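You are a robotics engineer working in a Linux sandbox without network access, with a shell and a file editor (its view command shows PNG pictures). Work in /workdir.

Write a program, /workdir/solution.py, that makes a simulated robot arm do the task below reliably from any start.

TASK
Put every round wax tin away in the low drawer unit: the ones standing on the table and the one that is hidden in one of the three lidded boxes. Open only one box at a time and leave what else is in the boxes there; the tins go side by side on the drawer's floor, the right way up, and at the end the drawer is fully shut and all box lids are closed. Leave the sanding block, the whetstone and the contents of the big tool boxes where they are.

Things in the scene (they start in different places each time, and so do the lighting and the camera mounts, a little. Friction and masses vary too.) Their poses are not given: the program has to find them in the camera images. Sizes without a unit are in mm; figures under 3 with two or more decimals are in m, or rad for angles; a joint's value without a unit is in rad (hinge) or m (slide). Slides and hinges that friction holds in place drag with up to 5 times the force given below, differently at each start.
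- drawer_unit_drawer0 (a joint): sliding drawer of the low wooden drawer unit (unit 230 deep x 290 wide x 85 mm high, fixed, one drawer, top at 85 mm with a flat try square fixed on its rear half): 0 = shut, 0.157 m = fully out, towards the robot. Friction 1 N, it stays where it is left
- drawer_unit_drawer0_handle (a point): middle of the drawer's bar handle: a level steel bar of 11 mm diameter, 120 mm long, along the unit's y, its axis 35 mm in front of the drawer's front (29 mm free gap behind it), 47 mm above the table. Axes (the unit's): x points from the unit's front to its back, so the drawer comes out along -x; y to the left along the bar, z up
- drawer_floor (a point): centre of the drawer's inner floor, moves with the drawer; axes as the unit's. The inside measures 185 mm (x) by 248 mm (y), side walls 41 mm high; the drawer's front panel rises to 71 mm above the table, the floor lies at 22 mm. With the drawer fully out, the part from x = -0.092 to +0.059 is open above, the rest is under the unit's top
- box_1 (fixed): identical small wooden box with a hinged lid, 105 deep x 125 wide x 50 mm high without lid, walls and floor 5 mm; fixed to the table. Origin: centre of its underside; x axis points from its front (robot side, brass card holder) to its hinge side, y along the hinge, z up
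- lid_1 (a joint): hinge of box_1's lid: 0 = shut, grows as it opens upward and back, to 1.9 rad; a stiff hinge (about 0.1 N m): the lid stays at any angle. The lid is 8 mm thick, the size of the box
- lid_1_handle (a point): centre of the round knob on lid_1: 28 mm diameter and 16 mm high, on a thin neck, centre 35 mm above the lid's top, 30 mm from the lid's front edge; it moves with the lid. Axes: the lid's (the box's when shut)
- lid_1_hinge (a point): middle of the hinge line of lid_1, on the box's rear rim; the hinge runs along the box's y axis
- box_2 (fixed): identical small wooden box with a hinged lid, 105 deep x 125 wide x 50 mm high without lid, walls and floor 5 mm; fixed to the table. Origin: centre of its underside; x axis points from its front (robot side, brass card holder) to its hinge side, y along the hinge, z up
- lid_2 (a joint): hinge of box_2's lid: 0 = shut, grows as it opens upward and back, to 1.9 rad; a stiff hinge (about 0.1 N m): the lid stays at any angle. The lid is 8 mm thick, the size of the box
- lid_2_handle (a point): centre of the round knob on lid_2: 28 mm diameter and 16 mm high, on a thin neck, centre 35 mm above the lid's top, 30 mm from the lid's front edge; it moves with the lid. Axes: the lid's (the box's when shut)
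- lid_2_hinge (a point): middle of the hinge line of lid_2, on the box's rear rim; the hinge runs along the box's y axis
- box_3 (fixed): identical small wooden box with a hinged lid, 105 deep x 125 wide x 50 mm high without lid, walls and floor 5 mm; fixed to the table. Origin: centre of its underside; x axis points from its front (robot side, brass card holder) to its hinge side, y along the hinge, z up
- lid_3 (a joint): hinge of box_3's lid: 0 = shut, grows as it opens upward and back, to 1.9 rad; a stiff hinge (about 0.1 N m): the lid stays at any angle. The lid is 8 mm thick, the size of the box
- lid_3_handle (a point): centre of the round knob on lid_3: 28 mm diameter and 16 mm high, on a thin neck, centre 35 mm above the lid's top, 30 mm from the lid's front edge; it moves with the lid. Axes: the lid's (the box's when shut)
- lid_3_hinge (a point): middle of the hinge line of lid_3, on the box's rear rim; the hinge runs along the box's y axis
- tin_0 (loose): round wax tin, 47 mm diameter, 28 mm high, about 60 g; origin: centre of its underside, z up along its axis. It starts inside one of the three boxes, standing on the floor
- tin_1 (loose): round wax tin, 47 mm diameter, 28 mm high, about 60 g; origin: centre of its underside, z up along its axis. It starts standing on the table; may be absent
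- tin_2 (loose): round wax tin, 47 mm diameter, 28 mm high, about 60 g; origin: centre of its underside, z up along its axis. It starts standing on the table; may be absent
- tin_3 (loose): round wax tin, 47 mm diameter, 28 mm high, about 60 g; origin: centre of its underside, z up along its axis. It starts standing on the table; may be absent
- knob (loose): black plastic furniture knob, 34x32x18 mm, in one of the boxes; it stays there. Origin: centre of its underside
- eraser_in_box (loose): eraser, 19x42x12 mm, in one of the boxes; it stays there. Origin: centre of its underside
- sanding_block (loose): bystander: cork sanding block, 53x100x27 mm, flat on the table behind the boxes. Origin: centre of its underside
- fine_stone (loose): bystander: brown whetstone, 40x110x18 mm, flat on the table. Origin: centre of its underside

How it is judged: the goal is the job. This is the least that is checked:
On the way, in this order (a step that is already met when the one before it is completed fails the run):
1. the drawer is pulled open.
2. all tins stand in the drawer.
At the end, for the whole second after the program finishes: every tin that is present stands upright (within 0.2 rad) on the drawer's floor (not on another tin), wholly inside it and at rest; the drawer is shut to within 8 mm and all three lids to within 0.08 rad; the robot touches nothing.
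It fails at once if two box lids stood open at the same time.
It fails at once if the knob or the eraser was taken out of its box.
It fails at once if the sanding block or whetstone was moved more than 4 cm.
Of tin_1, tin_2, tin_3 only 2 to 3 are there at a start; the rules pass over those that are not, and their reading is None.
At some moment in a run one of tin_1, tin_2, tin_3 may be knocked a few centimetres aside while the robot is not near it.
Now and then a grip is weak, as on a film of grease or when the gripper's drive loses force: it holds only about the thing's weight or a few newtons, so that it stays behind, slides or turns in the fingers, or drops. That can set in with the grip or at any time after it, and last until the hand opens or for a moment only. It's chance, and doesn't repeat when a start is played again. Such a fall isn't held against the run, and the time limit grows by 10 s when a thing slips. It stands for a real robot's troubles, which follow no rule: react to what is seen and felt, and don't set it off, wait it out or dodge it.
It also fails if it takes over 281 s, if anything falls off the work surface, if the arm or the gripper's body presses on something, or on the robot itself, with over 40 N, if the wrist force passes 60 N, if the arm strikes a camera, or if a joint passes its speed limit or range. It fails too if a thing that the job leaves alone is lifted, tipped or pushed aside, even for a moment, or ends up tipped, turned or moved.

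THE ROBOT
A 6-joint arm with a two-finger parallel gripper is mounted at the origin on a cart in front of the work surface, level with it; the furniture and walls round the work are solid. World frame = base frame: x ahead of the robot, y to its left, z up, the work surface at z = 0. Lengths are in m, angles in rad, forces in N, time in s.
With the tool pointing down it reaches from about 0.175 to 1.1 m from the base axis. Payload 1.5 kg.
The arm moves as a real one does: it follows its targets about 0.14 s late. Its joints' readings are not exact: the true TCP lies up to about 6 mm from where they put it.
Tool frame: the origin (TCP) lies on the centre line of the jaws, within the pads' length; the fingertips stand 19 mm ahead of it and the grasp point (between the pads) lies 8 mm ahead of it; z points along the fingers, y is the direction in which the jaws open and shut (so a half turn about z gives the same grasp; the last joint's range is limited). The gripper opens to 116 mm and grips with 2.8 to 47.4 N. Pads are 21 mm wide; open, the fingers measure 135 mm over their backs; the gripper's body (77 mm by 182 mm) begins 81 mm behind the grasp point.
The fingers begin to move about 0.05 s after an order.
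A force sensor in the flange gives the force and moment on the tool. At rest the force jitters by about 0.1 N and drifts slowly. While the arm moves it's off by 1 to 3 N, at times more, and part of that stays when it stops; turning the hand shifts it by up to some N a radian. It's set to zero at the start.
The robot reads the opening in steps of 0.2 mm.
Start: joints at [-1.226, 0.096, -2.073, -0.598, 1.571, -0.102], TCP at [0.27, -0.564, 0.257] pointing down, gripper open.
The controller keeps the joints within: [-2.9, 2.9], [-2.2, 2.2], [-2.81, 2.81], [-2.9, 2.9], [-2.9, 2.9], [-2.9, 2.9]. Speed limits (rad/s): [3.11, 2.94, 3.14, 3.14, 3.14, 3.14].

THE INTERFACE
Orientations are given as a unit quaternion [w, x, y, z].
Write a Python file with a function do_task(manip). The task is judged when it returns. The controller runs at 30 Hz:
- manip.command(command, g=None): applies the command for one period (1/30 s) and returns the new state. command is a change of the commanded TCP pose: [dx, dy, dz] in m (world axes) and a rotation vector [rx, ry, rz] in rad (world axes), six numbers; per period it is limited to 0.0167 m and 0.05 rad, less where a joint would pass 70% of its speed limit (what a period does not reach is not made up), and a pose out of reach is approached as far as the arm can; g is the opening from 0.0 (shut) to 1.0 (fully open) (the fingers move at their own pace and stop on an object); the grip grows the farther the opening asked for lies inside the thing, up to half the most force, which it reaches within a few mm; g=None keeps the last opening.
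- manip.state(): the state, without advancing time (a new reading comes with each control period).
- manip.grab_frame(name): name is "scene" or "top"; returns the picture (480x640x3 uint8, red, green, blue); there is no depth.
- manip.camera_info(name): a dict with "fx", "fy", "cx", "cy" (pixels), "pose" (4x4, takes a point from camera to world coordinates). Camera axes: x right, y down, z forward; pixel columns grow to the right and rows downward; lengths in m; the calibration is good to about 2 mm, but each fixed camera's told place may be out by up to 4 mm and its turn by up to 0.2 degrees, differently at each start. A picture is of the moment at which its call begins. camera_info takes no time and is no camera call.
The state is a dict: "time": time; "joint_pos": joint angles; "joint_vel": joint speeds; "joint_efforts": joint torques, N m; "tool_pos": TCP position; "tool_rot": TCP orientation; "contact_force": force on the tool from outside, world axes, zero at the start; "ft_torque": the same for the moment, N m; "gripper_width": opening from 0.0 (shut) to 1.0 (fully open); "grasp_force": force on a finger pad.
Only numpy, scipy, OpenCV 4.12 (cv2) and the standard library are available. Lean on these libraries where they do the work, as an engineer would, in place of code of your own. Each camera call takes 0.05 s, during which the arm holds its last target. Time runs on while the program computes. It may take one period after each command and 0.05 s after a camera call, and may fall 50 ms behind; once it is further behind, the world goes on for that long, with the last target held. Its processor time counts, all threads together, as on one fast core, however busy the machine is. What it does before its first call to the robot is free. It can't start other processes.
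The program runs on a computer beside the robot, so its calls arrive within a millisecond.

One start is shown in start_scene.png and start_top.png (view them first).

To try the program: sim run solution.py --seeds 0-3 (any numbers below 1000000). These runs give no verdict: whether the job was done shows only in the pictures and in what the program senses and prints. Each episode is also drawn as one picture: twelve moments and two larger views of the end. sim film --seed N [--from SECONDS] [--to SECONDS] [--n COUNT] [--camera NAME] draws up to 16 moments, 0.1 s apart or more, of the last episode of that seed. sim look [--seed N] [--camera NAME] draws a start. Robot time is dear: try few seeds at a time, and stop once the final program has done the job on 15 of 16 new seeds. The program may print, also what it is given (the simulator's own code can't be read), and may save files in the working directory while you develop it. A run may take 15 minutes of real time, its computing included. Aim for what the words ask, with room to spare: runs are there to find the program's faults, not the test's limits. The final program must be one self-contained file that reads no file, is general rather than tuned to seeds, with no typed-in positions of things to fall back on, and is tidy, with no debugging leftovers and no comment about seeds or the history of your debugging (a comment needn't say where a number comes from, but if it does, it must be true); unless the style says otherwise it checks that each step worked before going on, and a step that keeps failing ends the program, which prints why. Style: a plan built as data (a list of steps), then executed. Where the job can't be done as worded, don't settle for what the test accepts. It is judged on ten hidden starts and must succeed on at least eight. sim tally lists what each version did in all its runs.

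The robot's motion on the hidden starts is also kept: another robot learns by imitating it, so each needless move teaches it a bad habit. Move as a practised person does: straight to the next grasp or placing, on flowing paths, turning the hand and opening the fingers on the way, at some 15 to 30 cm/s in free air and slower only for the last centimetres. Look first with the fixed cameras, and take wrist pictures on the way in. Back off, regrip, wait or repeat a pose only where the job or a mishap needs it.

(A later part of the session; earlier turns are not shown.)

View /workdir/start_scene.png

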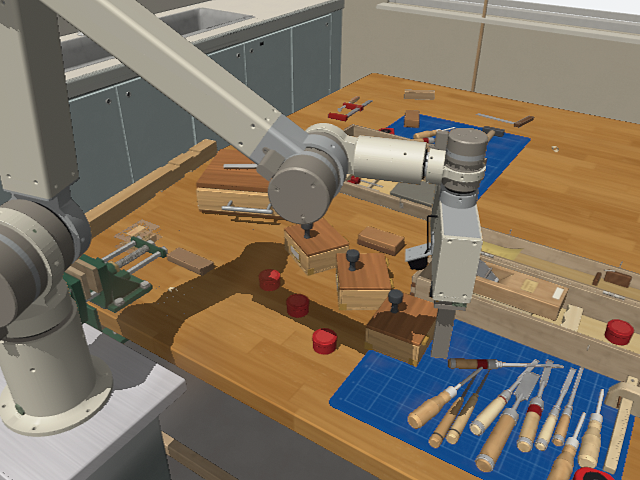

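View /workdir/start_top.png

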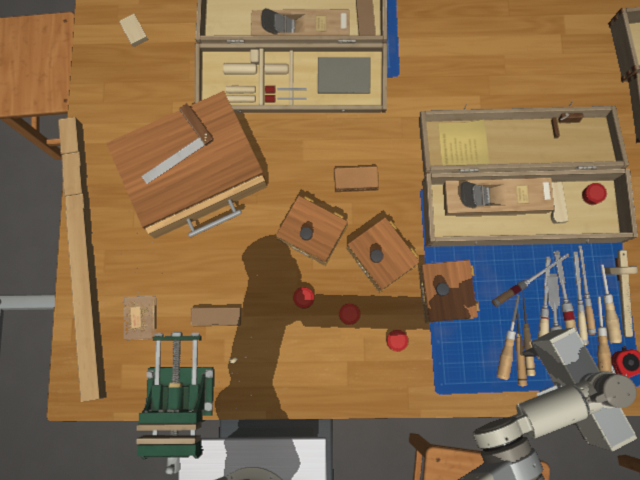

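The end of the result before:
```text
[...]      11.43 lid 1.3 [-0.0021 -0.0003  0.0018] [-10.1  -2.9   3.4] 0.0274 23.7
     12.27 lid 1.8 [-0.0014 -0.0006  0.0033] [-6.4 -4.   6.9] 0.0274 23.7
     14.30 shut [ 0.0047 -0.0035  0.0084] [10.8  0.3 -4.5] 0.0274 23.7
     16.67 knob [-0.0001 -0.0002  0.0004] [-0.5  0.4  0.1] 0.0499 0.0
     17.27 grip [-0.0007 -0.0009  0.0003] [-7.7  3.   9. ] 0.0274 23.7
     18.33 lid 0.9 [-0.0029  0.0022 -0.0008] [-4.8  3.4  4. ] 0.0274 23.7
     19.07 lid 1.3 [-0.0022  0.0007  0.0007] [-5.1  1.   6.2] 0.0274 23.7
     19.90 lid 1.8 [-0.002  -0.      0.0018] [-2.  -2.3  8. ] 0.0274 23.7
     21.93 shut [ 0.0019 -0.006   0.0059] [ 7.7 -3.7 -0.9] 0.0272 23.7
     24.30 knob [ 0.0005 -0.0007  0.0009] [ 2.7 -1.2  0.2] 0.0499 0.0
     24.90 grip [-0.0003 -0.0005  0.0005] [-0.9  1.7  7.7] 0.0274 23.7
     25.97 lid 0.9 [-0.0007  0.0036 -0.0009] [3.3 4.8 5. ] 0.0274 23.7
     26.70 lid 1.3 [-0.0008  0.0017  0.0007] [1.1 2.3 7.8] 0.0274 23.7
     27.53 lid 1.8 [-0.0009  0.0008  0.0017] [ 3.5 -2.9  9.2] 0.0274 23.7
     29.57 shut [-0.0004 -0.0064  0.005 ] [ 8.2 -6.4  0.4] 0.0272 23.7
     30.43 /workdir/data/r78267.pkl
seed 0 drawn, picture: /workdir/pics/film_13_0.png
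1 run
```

View /workdir/pics/film_13_0.png

```bash
cd /workdir; cat > dev/fr.py <<'E'
import pickle,sys,cv2,numpy as np
r=pickle.load(open(f'/workdir/data/r{sys.argv[1]}.pkl','rb'))
cam=sys.argv[2]; t0=float(sys.argv[3]) if len(sys.argv)>3 else -1; t1=float(sys.argv[4]) if len(sys.argv)>4 else 1e9
F=[(t,f) for t,n,f in r['F'] if n==cam and t0<=t<=t1][:20]
o=[]
sc=1.4 if len(F)>6 else 2
for t,f in F:
    c=f[130:390,150:490] if cam=='scene' else f[120:380,150:490]
    c=cv2.resize(np.ascontiguousarray(c[...,::-1]),None,fx=sc,fy=sc,interpolation=cv2.INTER_CUBIC)
    cv2.putText(c,'%.1f'%t,(5,25),0,0.8,(255,255,255),2); o.append(c)
n=4 if len(F)>6 else 3
while len(o)%n: o.append(o[0]*0)
cv2.imwrite(f'/workdir/pics/f_{cam}.png',np.vstack([np.hstack(o[i:i+n]) for i in range(0,len(o),n)]))
E
cat > dev/tr.py <<'E'
import pickle,sys,numpy as np
np.set_printoptions(precision=1,suppress=True,linewidth=200,floatmode='fixed')
r=pickle.load(open(f'/workdir/data/r{sys.argv[1]}.pkl','rb'))
t0,t1=float(sys.argv[2]),float(sys.argv[3]); k=int(sys.argv[4]) if len(sys.argv)>4 else 1
p=r['S'][0][2]['tool_pos'].copy()
for i,(c,g,s) in enumerate(r['S']):
    p=p+c[:3]
    if t0<=s['time']<=t1 and i%k==0: print('%.2f'%s['time'],p*1000,(s['tool_pos']-p)*1000,s['contact_force'],None if g is None else round(g*116,1),'%.1f %.1f'%(s['gripper_width']*116,s['grasp_force']))
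E
python3 dev/fr.py 78267 scene;python3 dev/fr.py 78267 top; python3 dev/tr.py 78267 0 15 2
```

View /workdir/pics/f_scene.png

View /workdir/pics/f_top.png

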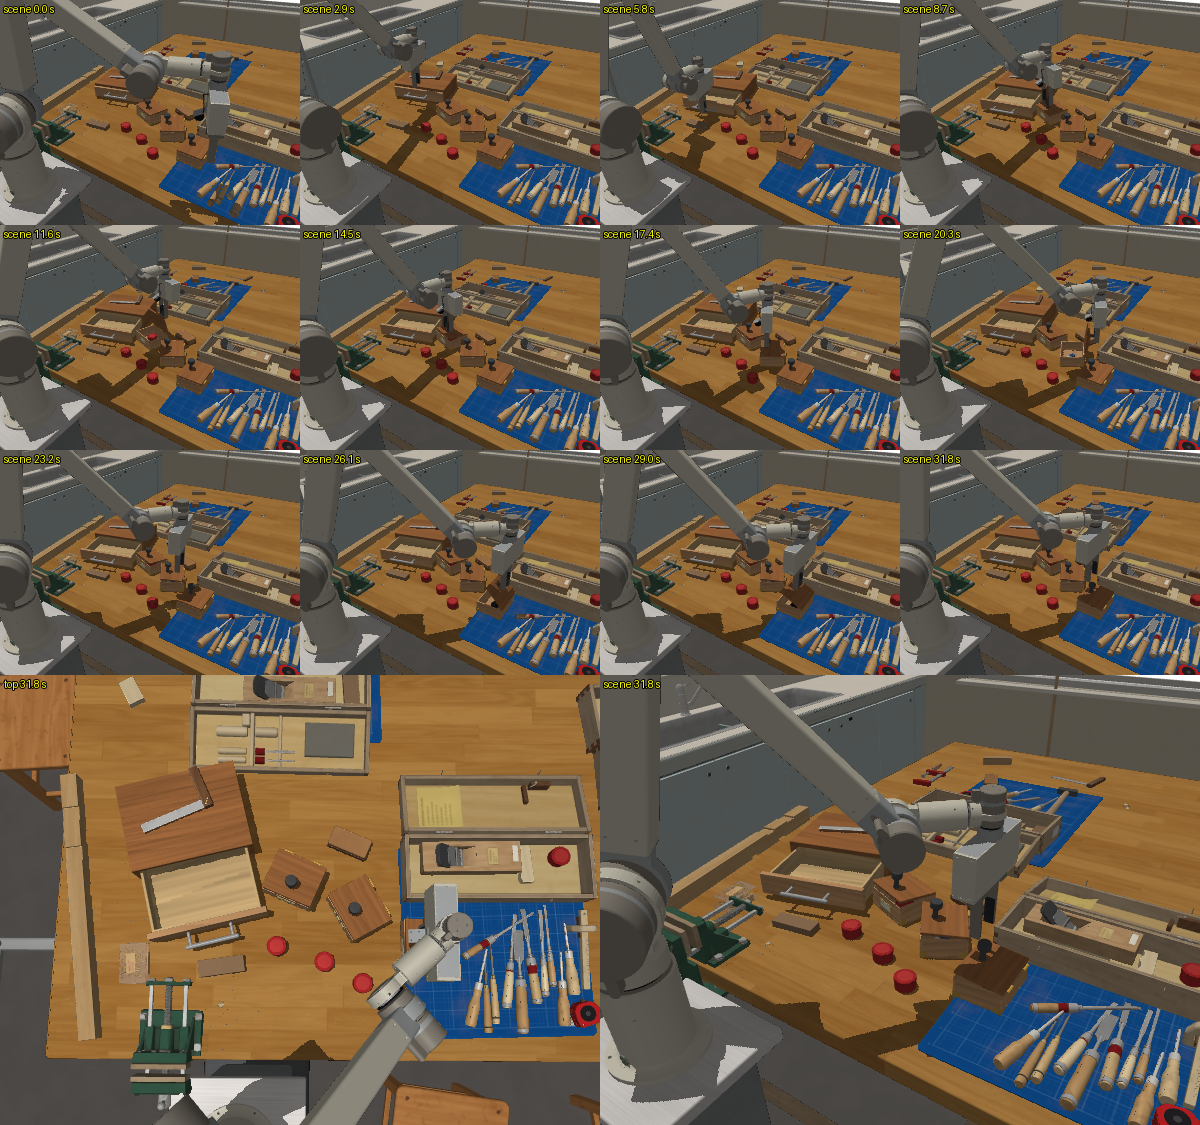

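```text
0.13 [ 270.2 -562.6  256.6] [-0.3 -0.6  0.1] [-0.2 -0.2  0.1] 31.0 115.9 0.0
0.20 [ 271.9 -559.3  256.1] [-2.0 -4.0  0.6] [-0.3 -0.1 -0.3] 31.0 113.2 0.0
0.27 [ 275.5 -552.3  255.1] [ -5.5 -10.8   2.0] [-0.2 -0.9 -0.0] 31.0 106.0 0.0
0.33 [ 280.9 -541.8  253.5] [ -9.4 -18.7   3.9] [-0.8 -0.9  0.4] 31.0 97.6 0.0
0.40 [ 288.2 -527.8  251.4] [-13.0 -25.9   5.3] [-1.1 -1.1  0.7] 31.0 88.9 0.0
0.47 [ 296.6 -511.5  249.0] [-15.8 -31.3   5.9] [-0.6 -0.9  0.0] 31.0 80.2 0.0
0.53 [ 305.1 -495.1  246.5] [-17.1 -33.2   5.8] [-0.5  0.3 -1.3] 31.0 71.5 0.0
0.60 [ 313.5 -478.8  244.1] [-17.4 -33.8   5.8] [-0.8 -0.6 -0.1] 31.0 62.7 0.0
0.67 [ 322.0 -462.4  241.7] [-17.5 -33.9   5.9] [-0.3  0.3  0.4] 31.0 54.0 0.0
0.73 [ 330.4 -446.0  239.2] [-17.4 -33.9   6.0] [-0.8 -0.7 -0.2] 31.0 45.3 0.0
0.80 [ 338.9 -429.7  236.8] [-17.3 -33.9   6.1] [-0.6  0.0 -0.4] 31.0 36.6 0.0
0.87 [ 347.4 -413.3  234.3] [-17.3 -33.9   6.2] [-0.3 -0.8 -0.7] 31.0 32.3 0.0
0.93 [ 355.8 -396.9  231.9] [-17.3 -33.9   6.2] [-0.2 -0.5 -1.2] 31.0 31.3 0.0
1.00 [ 364.3 -380.6  229.5] [-17.3 -33.9   6.2] [ 0.2 -0.0 -0.7] 31.0 31.1 0.0
1.07 [ 372.7 -364.2  227.0] [-17.3 -33.9   6.2] [-0.1  0.9  0.0] 31.0 30.9 0.0
1.13 [ 381.2 -347.8  224.6] [-17.4 -33.9   6.1] [ 0.6  0.4 -0.3] 31.0 30.9 0.0
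1.20 [ 389.7 -331.5  222.1] [-17.4 -33.9   6.1] [ 1.0  0.6 -0.5] 31.0 30.9 0.0
1.27 [ 398.1 -315.1  219.7] [-17.4 -33.9   6.1] [-0.1  0.0 -0.2] 31.0 30.9 0.0
1.33 [ 406.6 -298.7  217.3] [-17.4 -33.9   6.1] [-0.8 -0.0 -0.3] 31.0 30.9 0.0
1.40 [ 415.0 -282.4  214.8] [-17.4 -33.9   6.1] [ 0.3  1.0 -0.6] 31.0 30.9 0.0
1.47 [ 423.5 -266.0  212.4] [-17.5 -34.0   6.1] [ 0.4 -0.3 -0.3] 31.0 30.9 0.0
1.53 [ 432.0 -249.6  210.0] [-17.5 -34.0   6.1] [-0.4  0.3 -0.4] 31.0 30.9 0.0
1.60 [ 440.4 -233.3  207.5] [-17.5 -34.0   6.3] [ 0.4  0.7 -0.1] 31.0 30.9 0.0
1.67 [ 448.9 -216.9  205.1] [-17.5 -34.1   7.2] [ 0.9 -0.7 -0.2] 31.0 30.9 0.0
1.73 [ 457.3 -200.5  202.6] [-17.3 -34.2   8.7] [ 1.0  0.3 -0.1] 31.0 30.9 0.0
1.80 [ 465.8 -184.2  200.2] [-17.1 -34.3   9.6] [-0.1  0.0 -0.2] 31.0 30.9 0.0
1.87 [ 474.3 -167.8  197.8] [-17.1 -34.4   9.8] [ 1.0 -0.4  0.0] 31.0 30.9 0.0
1.93 [ 482.7 -151.4  195.3] [-17.5 -34.2   9.4] [ 1.6 -0.2  0.5] 31.0 30.9 0.0
2.00 [ 491.2 -135.1  192.9] [-18.6 -33.6   8.1] [ 0.6 -0.6  0.3] 31.0 30.9 0.0
2.07 [ 499.6 -118.7  190.4] [-20.6 -32.7   6.2] [ 0.6 -0.9 -0.7] 31.0 30.9 0.0
2.13 [ 508.1 -102.3  188.0] [-22.3 -32.2   4.6] [ 0.0 -0.1  0.1] 31.0 30.9 0.0
2.20 [516.6 -86.0 185.6] [-22.7 -32.2   4.3] [-0.6 -0.6 -0.1] 31.0 30.9 0.0
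2.27 [525.0 -69.6 183.1] [-22.6 -32.5   4.5] [0.4 0.0 0.6] 31.0 30.9 0.0
2.33 [533.5 -53.2 180.7] [-22.5 -32.7   4.8] [ 1.1  0.8 -0.1] 31.0 30.9 0.0
2.40 [542.0 -36.8 178.2] [-22.6 -32.9   4.9] [ 0.7 -0.3 -0.7] 31.0 30.9 0.0
2.47 [550.4 -20.5 175.8] [-22.7 -33.1   5.0] [ 0.8 -0.0 -0.0] 31.0 30.9 0.0
2.53 [558.9  -4.1 173.4] [-22.7 -33.2   5.0] [-1.3 -0.6  0.3] 31.0 30.9 0.0
2.60 [567.3  12.3 170.9] [-22.8 -33.4   5.1] [ 0.3 -1.1 -0.2] 31.0 30.9 0.0
2.67 [575.8  28.6 168.5] [-22.9 -33.6   5.2] [ 0.7 -0.3 -0.4] 31.0 30.9 0.0
2.73 [584.3  45.0 166.1] [-22.9 -33.7   5.2] [ 1.4  0.2 -1.3] 31.0 30.9 0.0
2.80 [592.7  61.3 163.4] [-22.9 -33.9   5.5] [ 1.6 -0.5 -1.1] 31.0 30.9 0.0
2.87 [600.9  77.2 158.2] [-22.6 -33.5   8.3] [ 0.8 -1.1  0.3] 31.0 30.9 0.0
2.93 [607.3  89.5 149.4] [-20.4 -29.8  14.2] [1.2 0.3 0.4] None 30.9 0.0
3.00 [610.9  96.6 137.9] [-15.7 -22.1  20.9] [ 0.7 -1.3  0.9] None 30.9 0.0
3.07 [612.2  99.1 123.0] [-10.2 -12.6  28.2] [1.4 0.8 0.9] None 30.9 0.0
3.13 [612.2  99.1 108.4] [-5.9 -4.9 31.8] [1.2 0.5 0.5] None 30.9 0.0
3.20 [612.2  99.1  97.8] [-4.2 -1.2 28.7] [ 0.4 -0.3 -0.4] None 30.9 0.0
3.27 [612.2  99.1  91.1] [-3.1  0.0 22.4] [ 1.4 -0.1  0.2] None 30.9 0.0
3.33 [612.2  99.1  86.5] [-2.4  0.3 16.7] [ 1.3 -0.5 -0.9] None 30.9 0.0
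3.40 [612.2  99.1  81.8] [-1.7  0.2 14.0] [ 0.6 -0.6  0.1] None 30.9 0.0
3.47 [612.2  99.1  77.2] [-1.0  0.2 13.0] [0.7 0.1 0.0] None 30.9 0.0
3.53 [612.2  99.1  72.5] [-0.6  0.2 12.6] [ 1.4  0.1 -0.5] None 30.9 0.0
3.60 [612.2  99.1  67.9] [-0.4  0.1 12.1] [ 0.6 -0.2 -0.5] None 30.9 0.0
3.67 [612.2  99.1  63.2] [-0.3  0.1 11.6] [ 1.0 -0.3 -0.1] None 30.9 0.0
3.73 [612.2  99.1  58.6] [-0.4  0.1 11.0] [ 1.2 -0.2 -0.1] None 30.9 0.0
3.80 [612.2  99.1  54.0] [-0.5  0.1 10.5] [ 1.3 -0.5  0.3] None 30.9 0.0
3.87 [612.2  99.1  52.0] [-0.7  0.1  7.5] [ 1.3 -0.3 -0.2] None 30.9 0.0
3.93 [612.2  99.1  52.0] [-1.1  0.0  3.1] [ 0.6  0.1 -0.9] None 30.9 0.0
4.00 [612.2  99.1  52.0] [-1.5 -0.0  0.6] [ 0.5  0.2 -0.4] None 30.9 0.0
4.07 [612.2  99.1  52.0] [-1.4 -0.0 -0.1] [0.9 0.1 0.4] None 30.9 0.0
4.13 [612.2  99.1  52.0] [-1.2  0.0  0.0] [ 1.1 -0.6  0.4] None 30.9 0.0
4.30 [612.2  99.1  52.0] [-1.1  0.0  0.1] [ 1.0 -0.0  0.2] 0.0 30.4 0.0
4.37 [612.2  99.1  52.0] [-1.0  0.0  0.1] [ 1.1  0.1 -0.0] 0.0 24.8 0.0
4.43 [612.2  99.1  52.0] [-1.0  0.0  0.1] [0.9 0.1 0.1] 0.0 16.8 0.0
4.50 [612.2  99.1  52.0] [-1.0  0.0  0.2] [-1.8 -0.1 -0.3] 0.0 10.6 23.7
4.57 [612.2  99.1  52.0] [-0.9  0.0  0.2] [-0.2  0.5 -2.3] 0.0 10.6 23.7
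4.63 [612.2  99.1  52.0] [-0.9  0.0  0.2] [-0.2  0.7 -2.0] 0.0 10.6 23.7
4.70 [612.2  99.1  52.0] [-0.9  0.1  0.2] [-0.4  0.8 -2.0] 0.0 10.6 23.7
4.77 [611.5  98.9  52.0] [-0.2  0.2  0.2] [-0.9  0.4 -2.7] None 10.6 23.7
4.83 [607.9  98.0  52.0] [3.4 1.1 0.2] [-0.4  0.7 -4.7] None 10.6 23.7
4.90 [600.4  96.1  52.0] [11.0  3.0  0.2] [-0.1  1.0 -5.1] None 10.6 23.7
4.97 [590.8  93.7  52.0] [19.2  5.1  0.2] [ 4.2  2.1 -9.5] None 10.6 23.7
5.03 [581.2  91.3  52.0] [22.5  5.9  0.2] [ 4.0  2.7 -7.8] None 10.6 23.7
5.10 [571.6  88.9  52.0] [22.1  5.8  0.1] [ 2.0  2.3 -7.3] None 10.6 23.7
5.17 [562.0  86.5  52.0] [20.9  5.5  0.0] [ 1.9  0.5 -8.1] None 10.6 23.7
5.23 [552.4  84.1  52.0] [20.3  5.4 -0.0] [ 2.8  1.7 -8.5] None 10.6 23.7
5.30 [542.8  81.7  52.0] [20.2  5.4 -0.1] [ 3.1  2.5 -9.7] None 10.6 23.7
5.37 [533.2  79.3  52.0] [20.1  5.4 -0.2] [ 2.4  2.8 -9.3] None 10.6 23.7
5.43 [523.6  76.9  52.0] [20.1  5.4 -0.2] [  2.4   2.8 -10.3] None 10.6 23.7
5.50 [514.0  74.5  52.0] [20.0  5.4 -0.3] [  1.8   2.4 -10.6] None 10.6 23.7
5.57 [504.4  72.1  52.0] [19.9  5.3 -0.3] [  2.0   2.4 -10.4] None 10.6 23.7
5.63 [494.9  69.8  52.0] [19.8  5.3 -0.4] [  1.7   3.4 -11.4] None 10.6 23.7
5.70 [485.3  67.4  52.0] [19.7  5.3 -0.4] [  2.3   2.8 -11.6] None 10.6 23.7
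5.77 [476.2  65.1  52.0] [19.0  5.1 -0.5] [  2.8   2.6 -12.4] None 10.6 23.7
5.83 [470.5  63.7  52.0] [15.1  4.2 -0.6] [  2.4   2.2 -12.6] None 10.6 23.7
5.90 [468.6  63.2  52.0] [ 8.6  2.6 -0.6] [  1.6   1.2 -12.5] None 10.6 23.7
5.97 [468.6  63.2  52.0] [ 2.6  1.1 -0.6] [  1.6   2.0 -13.3] None 10.6 23.7
6.03 [468.6  63.2  52.0] [-0.3  0.3 -0.7] [  1.1   3.7 -16.4] None 10.6 23.7
6.10 [468.6  63.2  52.0] [-1.1  0.1 -0.6] [  1.1   5.5 -18.7] None 10.6 23.7
6.17 [468.6  63.2  52.0] [-1.1  0.1 -0.6] [  0.1   5.8 -19.7] None 10.6 23.7
6.23 [468.6  63.2  52.0] [-1.0 -0.0 -0.5] [-3.8  2.5 -4.2] 31.0 11.1 1.2
6.30 [468.6  63.2  52.0] [ 1.7 -0.5  1.7] [ 1.4 -0.6  0.6] 31.0 16.8 0.0
6.37 [468.6  63.2  52.0] [ 2.1 -0.6  2.3] [ 0.9 -0.2 -0.2] 31.0 24.8 0.0
6.43 [468.6  63.2  52.0] [ 2.2 -0.7  2.5] [ 0.9 -0.1 -0.1] 31.0 29.4 0.0
6.50 [468.6  63.2  52.0] [ 2.3 -0.8  2.6] [ 1.1  0.2 -0.2] 31.0 30.6 0.0
6.67 [468.6  63.2  53.9] [ 1.9 -0.8  0.3] [ 1.3 -0.2 -0.4] None 30.9 0.0
6.73 [468.6  63.2  59.8] [ 1.2 -0.8 -5.5] [ 1.2 -0.2 -0.4] None 30.9 0.0
6.80 [468.6  63.2  69.5] [  0.6  -0.8 -13.3] [ 0.8 -0.2 -1.0] None 30.9 0.0
6.87 [468.6  63.2  83.2] [  0.0  -0.8 -21.7] [ 1.0 -0.0 -0.6] None 30.9 0.0
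6.93 [468.6  63.2 100.6] [ -0.3  -0.8 -29.9] [ 1.1 -0.1 -0.5] None 30.9 0.0
7.00 [469.7  61.7 118.6] [ -2.4   0.7 -35.4] [ 1.2 -0.0 -0.7] None 30.9 0.0
7.07 [472.7  57.4 132.6] [ -6.9   4.6 -34.4] [ 0.3 -0.1 -0.3] None 30.9 0.0
7.13 [477.6  50.4 142.4] [-10.8   9.8 -27.8] [-0.2  0.6  0.7] 50.0 31.5 0.0
7.20 [484.8  40.2 148.2] [-14.1  16.0 -18.7] [-0.0  0.6  0.5] 50.0 37.3 0.0
7.27 [493.0  28.6 149.9] [-16.5  20.8  -9.1] [-0.5  1.3  0.5] 50.0 45.1 0.0
7.33 [501.2  16.9 150.5] [-17.5  23.1  -3.0] [0.5 0.3 0.2] 50.0 48.7 0.0
7.40 [509.4   5.3 151.2] [-17.9  23.9   0.6] [-0.5  0.7  1.2] 50.0 49.8 0.0
7.47 [517.6  -6.3 151.8] [-18.1  24.1   2.2] [-0.9  1.1  0.2] 50.0 49.9 0.0
7.53 [525.7 -18.0 152.4] [-18.5  24.1   2.3] [-0.6  1.0 -0.3] 50.0 49.9 0.0
7.60 [533.9 -29.6 153.1] [-18.8  24.1   2.0] [-1.0  0.6 -0.7] 50.0 49.9 0.0
7.67 [542.1 -41.2 153.7] [-19.0  24.0   1.9] [-2.2  0.7 -1.1] 50.0 49.9 0.0
7.73 [550.3 -52.9 154.3] [-19.1  24.1   1.8] [-2.2  1.4  0.1] 50.0 49.9 0.0
7.80 [558.5 -64.5 155.0] [-19.1  24.1   1.9] [-1.7  1.0  0.0] 50.0 49.9 0.0
7.87 [566.7 -76.2 155.6] [-19.1  24.1   2.0] [-2.2  0.5  0.5] 50.0 49.9 0.0
7.93 [574.9 -87.8 156.2] [-19.1  24.1   2.0] [-2.9  1.8  0.6] 50.0 49.9 0.0
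8.00 [582.4 -98.5 155.9] [-18.5  23.2   3.0] [-3.9 -0.1 -0.1] 50.0 49.9 0.0
8.07 [ 588.1 -106.6  153.6] [-16.0  19.9   5.9] [-3.9  0.7  0.0] 50.0 49.9 0.0
8.13 [ 591.9 -112.0  150.2] [-12.3  15.0   9.1] [-3.7 -0.9 -0.0] 50.0 49.9 0.0
8.20 [ 594.3 -115.4  146.3] [-9.0 10.2 11.0] [-4.0 -0.4  0.6] None 49.9 0.0
8.27 [ 596.2 -118.0  141.2] [-7.7  7.1 12.4] [-3.4 -0.5  0.2] None 49.9 0.0
8.33 [ 597.2 -119.6  135.1] [-6.7  4.8 13.9] [-3.8 -1.8  0.6] None 49.9 0.0
8.40 [ 597.6 -120.1  128.6] [-4.9  2.7 15.5] [-4.2 -0.9  0.8] None 49.9 0.0
8.47 [ 597.6 -120.1  122.0] [-3.0  1.0 16.2] [-4.5 -0.9  0.4] None 49.9 0.0
8.53 [ 597.6 -120.1  115.5] [-1.9  0.3 15.7] [-4.1 -0.1 -0.2] None 49.9 0.0
8.60 [ 597.6 -120.1  108.9] [-1.0  0.0 15.2] [-3.9 -1.1 -0.3] None 49.9 0.0
8.67 [ 597.6 -120.1  102.4] [ 0.0 -0.2 15.0] [-4.2 -1.2 -0.4] None 49.9 0.0
8.73 [ 597.6 -120.1   98.7] [ 0.9 -0.5 12.4] [-3.3 -0.5  0.5] None 49.9 0.0
8.80 [ 597.6 -120.1   98.0] [ 1.4 -0.6  7.3] [-3.7 -0.6 -0.4] None 49.9 0.0
8.87 [ 597.6 -120.1   98.0] [ 1.5 -0.7  3.5] [-4.4 -0.6 -0.7] None 49.9 0.0
8.93 [ 597.6 -120.1   98.0] [ 1.8 -0.7  2.1] [-4.7 -0.6 -0.2] None 49.9 0.0
9.00 [ 597.6 -120.1   98.0] [ 2.1 -0.8  2.3] [-4.3 -0.8  0.4] None 49.9 0.0
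9.17 [ 597.6 -120.1   98.0] [ 2.0 -0.8  2.2] [-4.2 -0.8  0.2] 26.0 49.9 0.0
9.23 [ 597.6 -120.1   98.0] [ 1.3 -0.5  1.6] [-4.4 -0.7  0.1] 26.0 47.2 0.0
9.30 [ 597.6 -120.1   98.0] [ 0.8 -0.4  1.3] [-4.1 -0.9  0.1] 26.0 40.0 0.0
9.37 [ 597.6 -120.1   98.0] [ 0.5 -0.3  1.1] [-3.8 -0.7  0.1] 26.0 31.6 0.0
9.43 [ 597.6 -120.1   98.0] [ 0.1 -1.3  1.0] [-8.4 -6.8  2.8] 26.0 27.5 13.8
9.50 [ 597.6 -120.1   98.0] [ 0.1 -1.4  1.0] [-7.9 -1.7  4.1] 26.0 27.4 23.7
9.57 [ 597.6 -120.1   98.0] [ 0.1 -1.4  1.0] [-7.8 -2.0  4.5] 26.0 27.4 23.7
9.63 [ 597.6 -120.1   98.0] [ 0.1 -1.4  1.0] [-7.9 -2.2  4.2] 26.0 27.4 23.7
9.70 [ 598.6 -120.5   99.6] [-0.9 -1.0 -0.7] [-8.2 -2.8  4.5] None 27.4 23.7
9.77 [ 601.5 -121.7  104.3] [-3.8  0.3 -5.4] [-8.5 -3.0  4.5] None 27.4 23.7
9.83 [ 605.1 -123.3  109.6] [ -7.5   1.9 -10.6] [-2.8 -5.2  2.4] None 27.4 23.7
9.90 [ 609.1 -125.0  114.5] [-11.2   3.4 -14.5] [  4.9  -6.4 -12.1] None 27.4 23.7
9.97 [ 613.4 -126.9  119.1] [-13.8   4.6 -16.4] [-7.1 -2.1 -6.4] None 27.4 23.7
10.03 [ 618.1 -128.9  123.3] [-16.0   5.5 -16.8] [-15.8   1.8  -0.7] None 27.4 23.7
10.10 [ 623.0 -131.0  127.1] [-17.6   6.2 -16.1] [-26.9   3.5  10.8] None 27.4 23.7
10.17 [ 628.2 -133.2  130.5] [-18.7   6.8 -15.0] [-36.9   6.4  21.7] None 27.4 23.7
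10.23 [ 633.6 -135.5  133.5] [-18.9   6.9 -13.2] [-40.0   5.8  29.2] None 27.4 23.7
10.30 [ 639.1 -137.9  136.0] [-17.6   6.4 -10.0] [-27.1  -0.4  19.3] None 27.4 23.7
10.37 [ 644.9 -140.4  138.0] [-16.3   5.7  -6.5] [ -5.4  -5.9 -13.3] None 27.4 23.7
10.43 [ 650.7 -142.9  139.5] [-16.1   5.6  -4.8] [-12.5  -1.7   1.2] None 27.4 23.7
10.50 [ 654.1 -144.3  140.3] [-13.3   4.4  -2.8] [-12.2  -3.3   1.2] None 27.4 23.7
10.57 [ 654.6 -144.6  140.5] [-8.4  2.3 -1.1] [-11.5  -3.5  -0.1] None 27.4 23.7
10.63 [ 654.6 -144.6  140.5] [-4.9  0.8 -0.1] [-10.7  -3.5   0.1] None 27.4 23.7
10.70 [ 654.6 -144.6  140.5] [-3.4  0.2  0.3] [-10.9  -2.9   0.9] None 27.4 23.7
10.87 [ 656.4 -145.3  140.7] [-4.8  0.8  0.1] [-11.4  -2.8   0.8] None 27.4 23.7
10.93 [ 661.5 -147.5  141.2] [-9.5  2.8 -0.4] [-12.5  -3.3   2.2] None 27.4 23.7
11.00 [ 667.5 -150.1  141.4] [-13.3   4.5  -0.1] [-12.9  -3.6   3.2] None 27.4 23.7
11.07 [ 673.5 -152.7  141.1] [-14.8   5.1   0.9] [-12.2  -2.7   3.1] None 27.4 23.7
11.13 [ 679.4 -155.2  140.3] [-15.0   5.2   2.2] [-12.3  -3.7   3.5] None 27.4 23.7
11.20 [ 684.4 -157.4  139.2] [-13.8   4.7   3.3] [-12.2  -2.6   3.1] None 27.4 23.7
11.27 [ 686.1 -158.1  138.8] [-9.6  2.9  3.2] [-11.4  -3.2   3.7] None 27.4 23.7
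11.33 [ 686.1 -158.1  138.8] [-5.1  0.9  2.5] [-10.8  -3.3   3.0] None 27.4 23.7
11.40 [ 686.1 -158.1  138.8] [-2.7 -0.1  2.0] [-10.3  -3.2   3.6] None 27.4 23.7
11.57 [ 686.6 -158.3  138.6] [-2.2 -0.3  1.9] [-10.2  -3.0   3.5] None 27.4 23.7
11.63 [ 689.8 -159.7  137.6] [-5.3  1.1  2.9] [-11.2  -3.3   3.2] None 27.4 23.7
11.70 [ 695.2 -162.0  135.5] [-9.7  3.0  4.7] [-11.6  -4.8   4.4] None 27.4 23.7
11.77 [ 700.6 -164.4  133.0] [-12.0   4.0   6.4] [-11.2  -3.8   4.0] None 27.4 23.7
11.83 [ 705.8 -166.6  130.0] [-12.6   4.2   7.8] [-10.9  -3.5   3.7] None 27.4 23.7
11.90 [ 710.8 -168.7  126.7] [-12.2   4.0   8.9] [-9.5 -3.8  4.2] None 27.4 23.7
11.97 [ 715.6 -170.8  122.9] [-11.6   3.8   9.9] [-9.3 -3.5  4.7] None 27.4 23.7
12.03 [ 719.4 -172.4  119.5] [-10.3   3.2  10.2] [-8.6 -4.2  5.6] None 27.4 23.7
12.10 [ 720.6 -172.9  118.3] [-6.9  1.8  8.0] [-7.2 -3.9  6.3] None 27.4 23.7
12.17 [ 720.6 -172.9  118.3] [-3.6  0.3  5.2] [-6.3 -3.9  6.4] None 27.4 23.7
12.23 [ 720.6 -172.9  118.3] [-1.8 -0.4  3.6] [-5.9 -3.6  7.1] None 27.4 23.7
12.40 [ 720.2 -172.8  118.6] [-0.7 -0.9  2.6] [-6.6 -3.6  7.0] None 27.4 23.7
12.47 [ 717.5 -171.6  121.2] [ 2.0 -2.0  0.1] [-6.6 -3.5  6.9] None 27.4 23.7
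12.53 [ 712.7 -169.5  125.2] [ 6.8 -4.1 -3.8] [-4.1 -4.0  1.8] None 27.4 23.7
12.60 [ 707.6 -167.3  128.9] [10.7 -5.8 -6.4] [-2.3 -2.8 -2.4] None 27.4 23.7
12.67 [ 702.2 -165.0  132.1] [12.5 -6.7 -6.6] [-1.1 -2.1 -3.5] None 27.4 23.7
12.73 [ 696.7 -162.6  134.9] [13.0 -6.9 -5.6] [ 1.1  0.8 -4.4] None 27.4 23.7
12.80 [ 690.9 -160.2  137.2] [12.8 -7.0 -4.3] [ 1.9  4.7 -5.3] None 27.4 23.7
12.87 [ 685.0 -157.6  139.0] [12.8 -7.0 -3.1] [ 2.8  6.0 -5.4] None 27.4 23.7
12.93 [ 679.0 -155.1  140.3] [12.9 -7.1 -2.0] [ 3.3  5.4 -5.0] None 27.4 23.7
13.00 [ 673.0 -152.5  141.1] [13.0 -7.1 -0.9] [ 4.0  4.6 -3.7] None 27.4 23.7
13.07 [ 666.8 -149.8  141.3] [13.0 -7.1  0.1] [ 4.4  5.7 -4.3] None 27.4 23.7
13.13 [ 660.7 -147.2  141.1] [13.0 -7.1  1.2] [ 3.8  4.9 -4.0] None 27.4 23.7
13.20 [ 654.6 -144.6  140.4] [13.0 -7.2  2.2] [ 4.1  4.9 -4.2] None 27.4 23.7
13.27 [ 648.6 -142.0  139.1] [13.0 -7.1  3.3] [ 3.9  5.1 -5.3] None 27.4 23.7
13.33 [ 642.7 -139.5  137.4] [12.8 -7.1  4.3] [ 4.6  4.6 -5.5] None 27.4 23.7
13.40 [ 637.0 -137.0  135.1] [12.6 -7.0  5.3] [ 5.3  4.4 -6.1] None 27.4 23.7
13.47 [ 631.4 -134.6  132.4] [12.3 -6.9  6.3] [ 5.4  4.3 -6.4] None 27.4 23.7
13.53 [ 626.0 -132.3  129.2] [12.1 -6.8  7.4] [ 6.6  4.5 -7.8] None 27.4 23.7
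13.60 [ 620.9 -130.1  125.6] [11.8 -6.7  8.5] [ 7.5  3.2 -8.2] None 27.4 23.7
13.67 [ 616.0 -128.0  121.6] [11.5 -6.6  9.6] [ 8.6  2.8 -7.7] None 27.4 23.7
13.73 [ 611.4 -126.0  117.1] [11.3 -6.5 10.7] [ 8.5  2.7 -6.5] None 27.4 23.7
13.80 [ 607.2 -124.2  112.3] [11.1 -6.4 12.0] [ 7.3  1.7 -4.0] None 27.4 23.7
13.87 [ 603.3 -122.5  107.2] [11.0 -6.3 13.7] [ 17.4  -1.1 -16.2] None 27.4 23.7
13.93 [ 599.8 -121.0  101.8] [11.5 -6.6 16.5] [ 28.4  -4.8 -26.4] None 27.4 23.8
14.00 [ 597.9 -120.2   98.5] [10.8 -6.2 16.7] [ 17.2  -0.8 -11.2] None 27.4 23.7
14.07 [ 597.6 -120.1   98.0] [ 7.8 -5.0 13.1] [13.5  0.2 -7.2] None 27.4 23.7
14.13 [ 597.6 -120.1   98.0] [ 5.6 -4.0 10.0] [13.9 -0.3 -7.4] None 27.4 23.7
14.20 [ 597.6 -120.1   98.0] [ 4.7 -3.6  8.6] [12.2  0.1 -5.4] None 27.4 23.7
14.27 [ 597.6 -120.1   98.0] [ 4.5 -3.5  8.4] [10.4 -0.1 -4.1] None 27.4 23.7
14.33 [ 597.6 -120.1   98.0] [ 4.6 -3.5  8.4] [10.7  0.2 -4.7] 50.0 27.4 23.7
14.40 [ 597.6 -120.1   98.0] [ 3.8 -3.8  7.9] [-3.6 -1.9 -0.2] 50.0 30.1 0.0
14.47 [ 597.6 -120.1   98.0] [ 2.2 -3.5  6.7] [-3.9 -0.7  0.4] 50.0 37.4 0.0
14.53 [ 597.6 -120.1   98.0] [ 1.0 -3.2  5.2] [-3.7 -0.6  0.5] 50.0 45.5 0.0
14.60 [ 597.6 -120.1   98.0] [ 0.5 -2.6  3.9] [-4.0 -0.5  0.1] 50.0 48.9 0.0
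14.67 [ 597.6 -120.1   98.7] [ 0.2 -1.9  2.1] [-4.0 -0.8  0.1] None 49.8 0.0
14.73 [ 597.6 -120.1  102.4] [ 0.1 -1.4 -2.3] [-4.0 -0.7 -0.2] None 49.9 0.0
14.80 [ 597.6 -120.1  110.2] [ -0.6  -0.7 -10.7] [-3.9 -0.9  0.0] None 49.9 0.0
14.87 [ 597.6 -120.1  121.9] [ -2.5   0.1 -21.8] [-4.3 -0.9 -1.7] None 49.9 0.0
14.93 [ 597.3 -120.7  135.5] [ -3.8   1.4 -29.7] [-4.1 -0.8 -1.5] None 49.9 0.0
15.00 [ 595.7 -124.6  145.7] [ -3.5   5.7 -30.0] [-4.8 -0.9 -1.2] None 49.9 0.0
```

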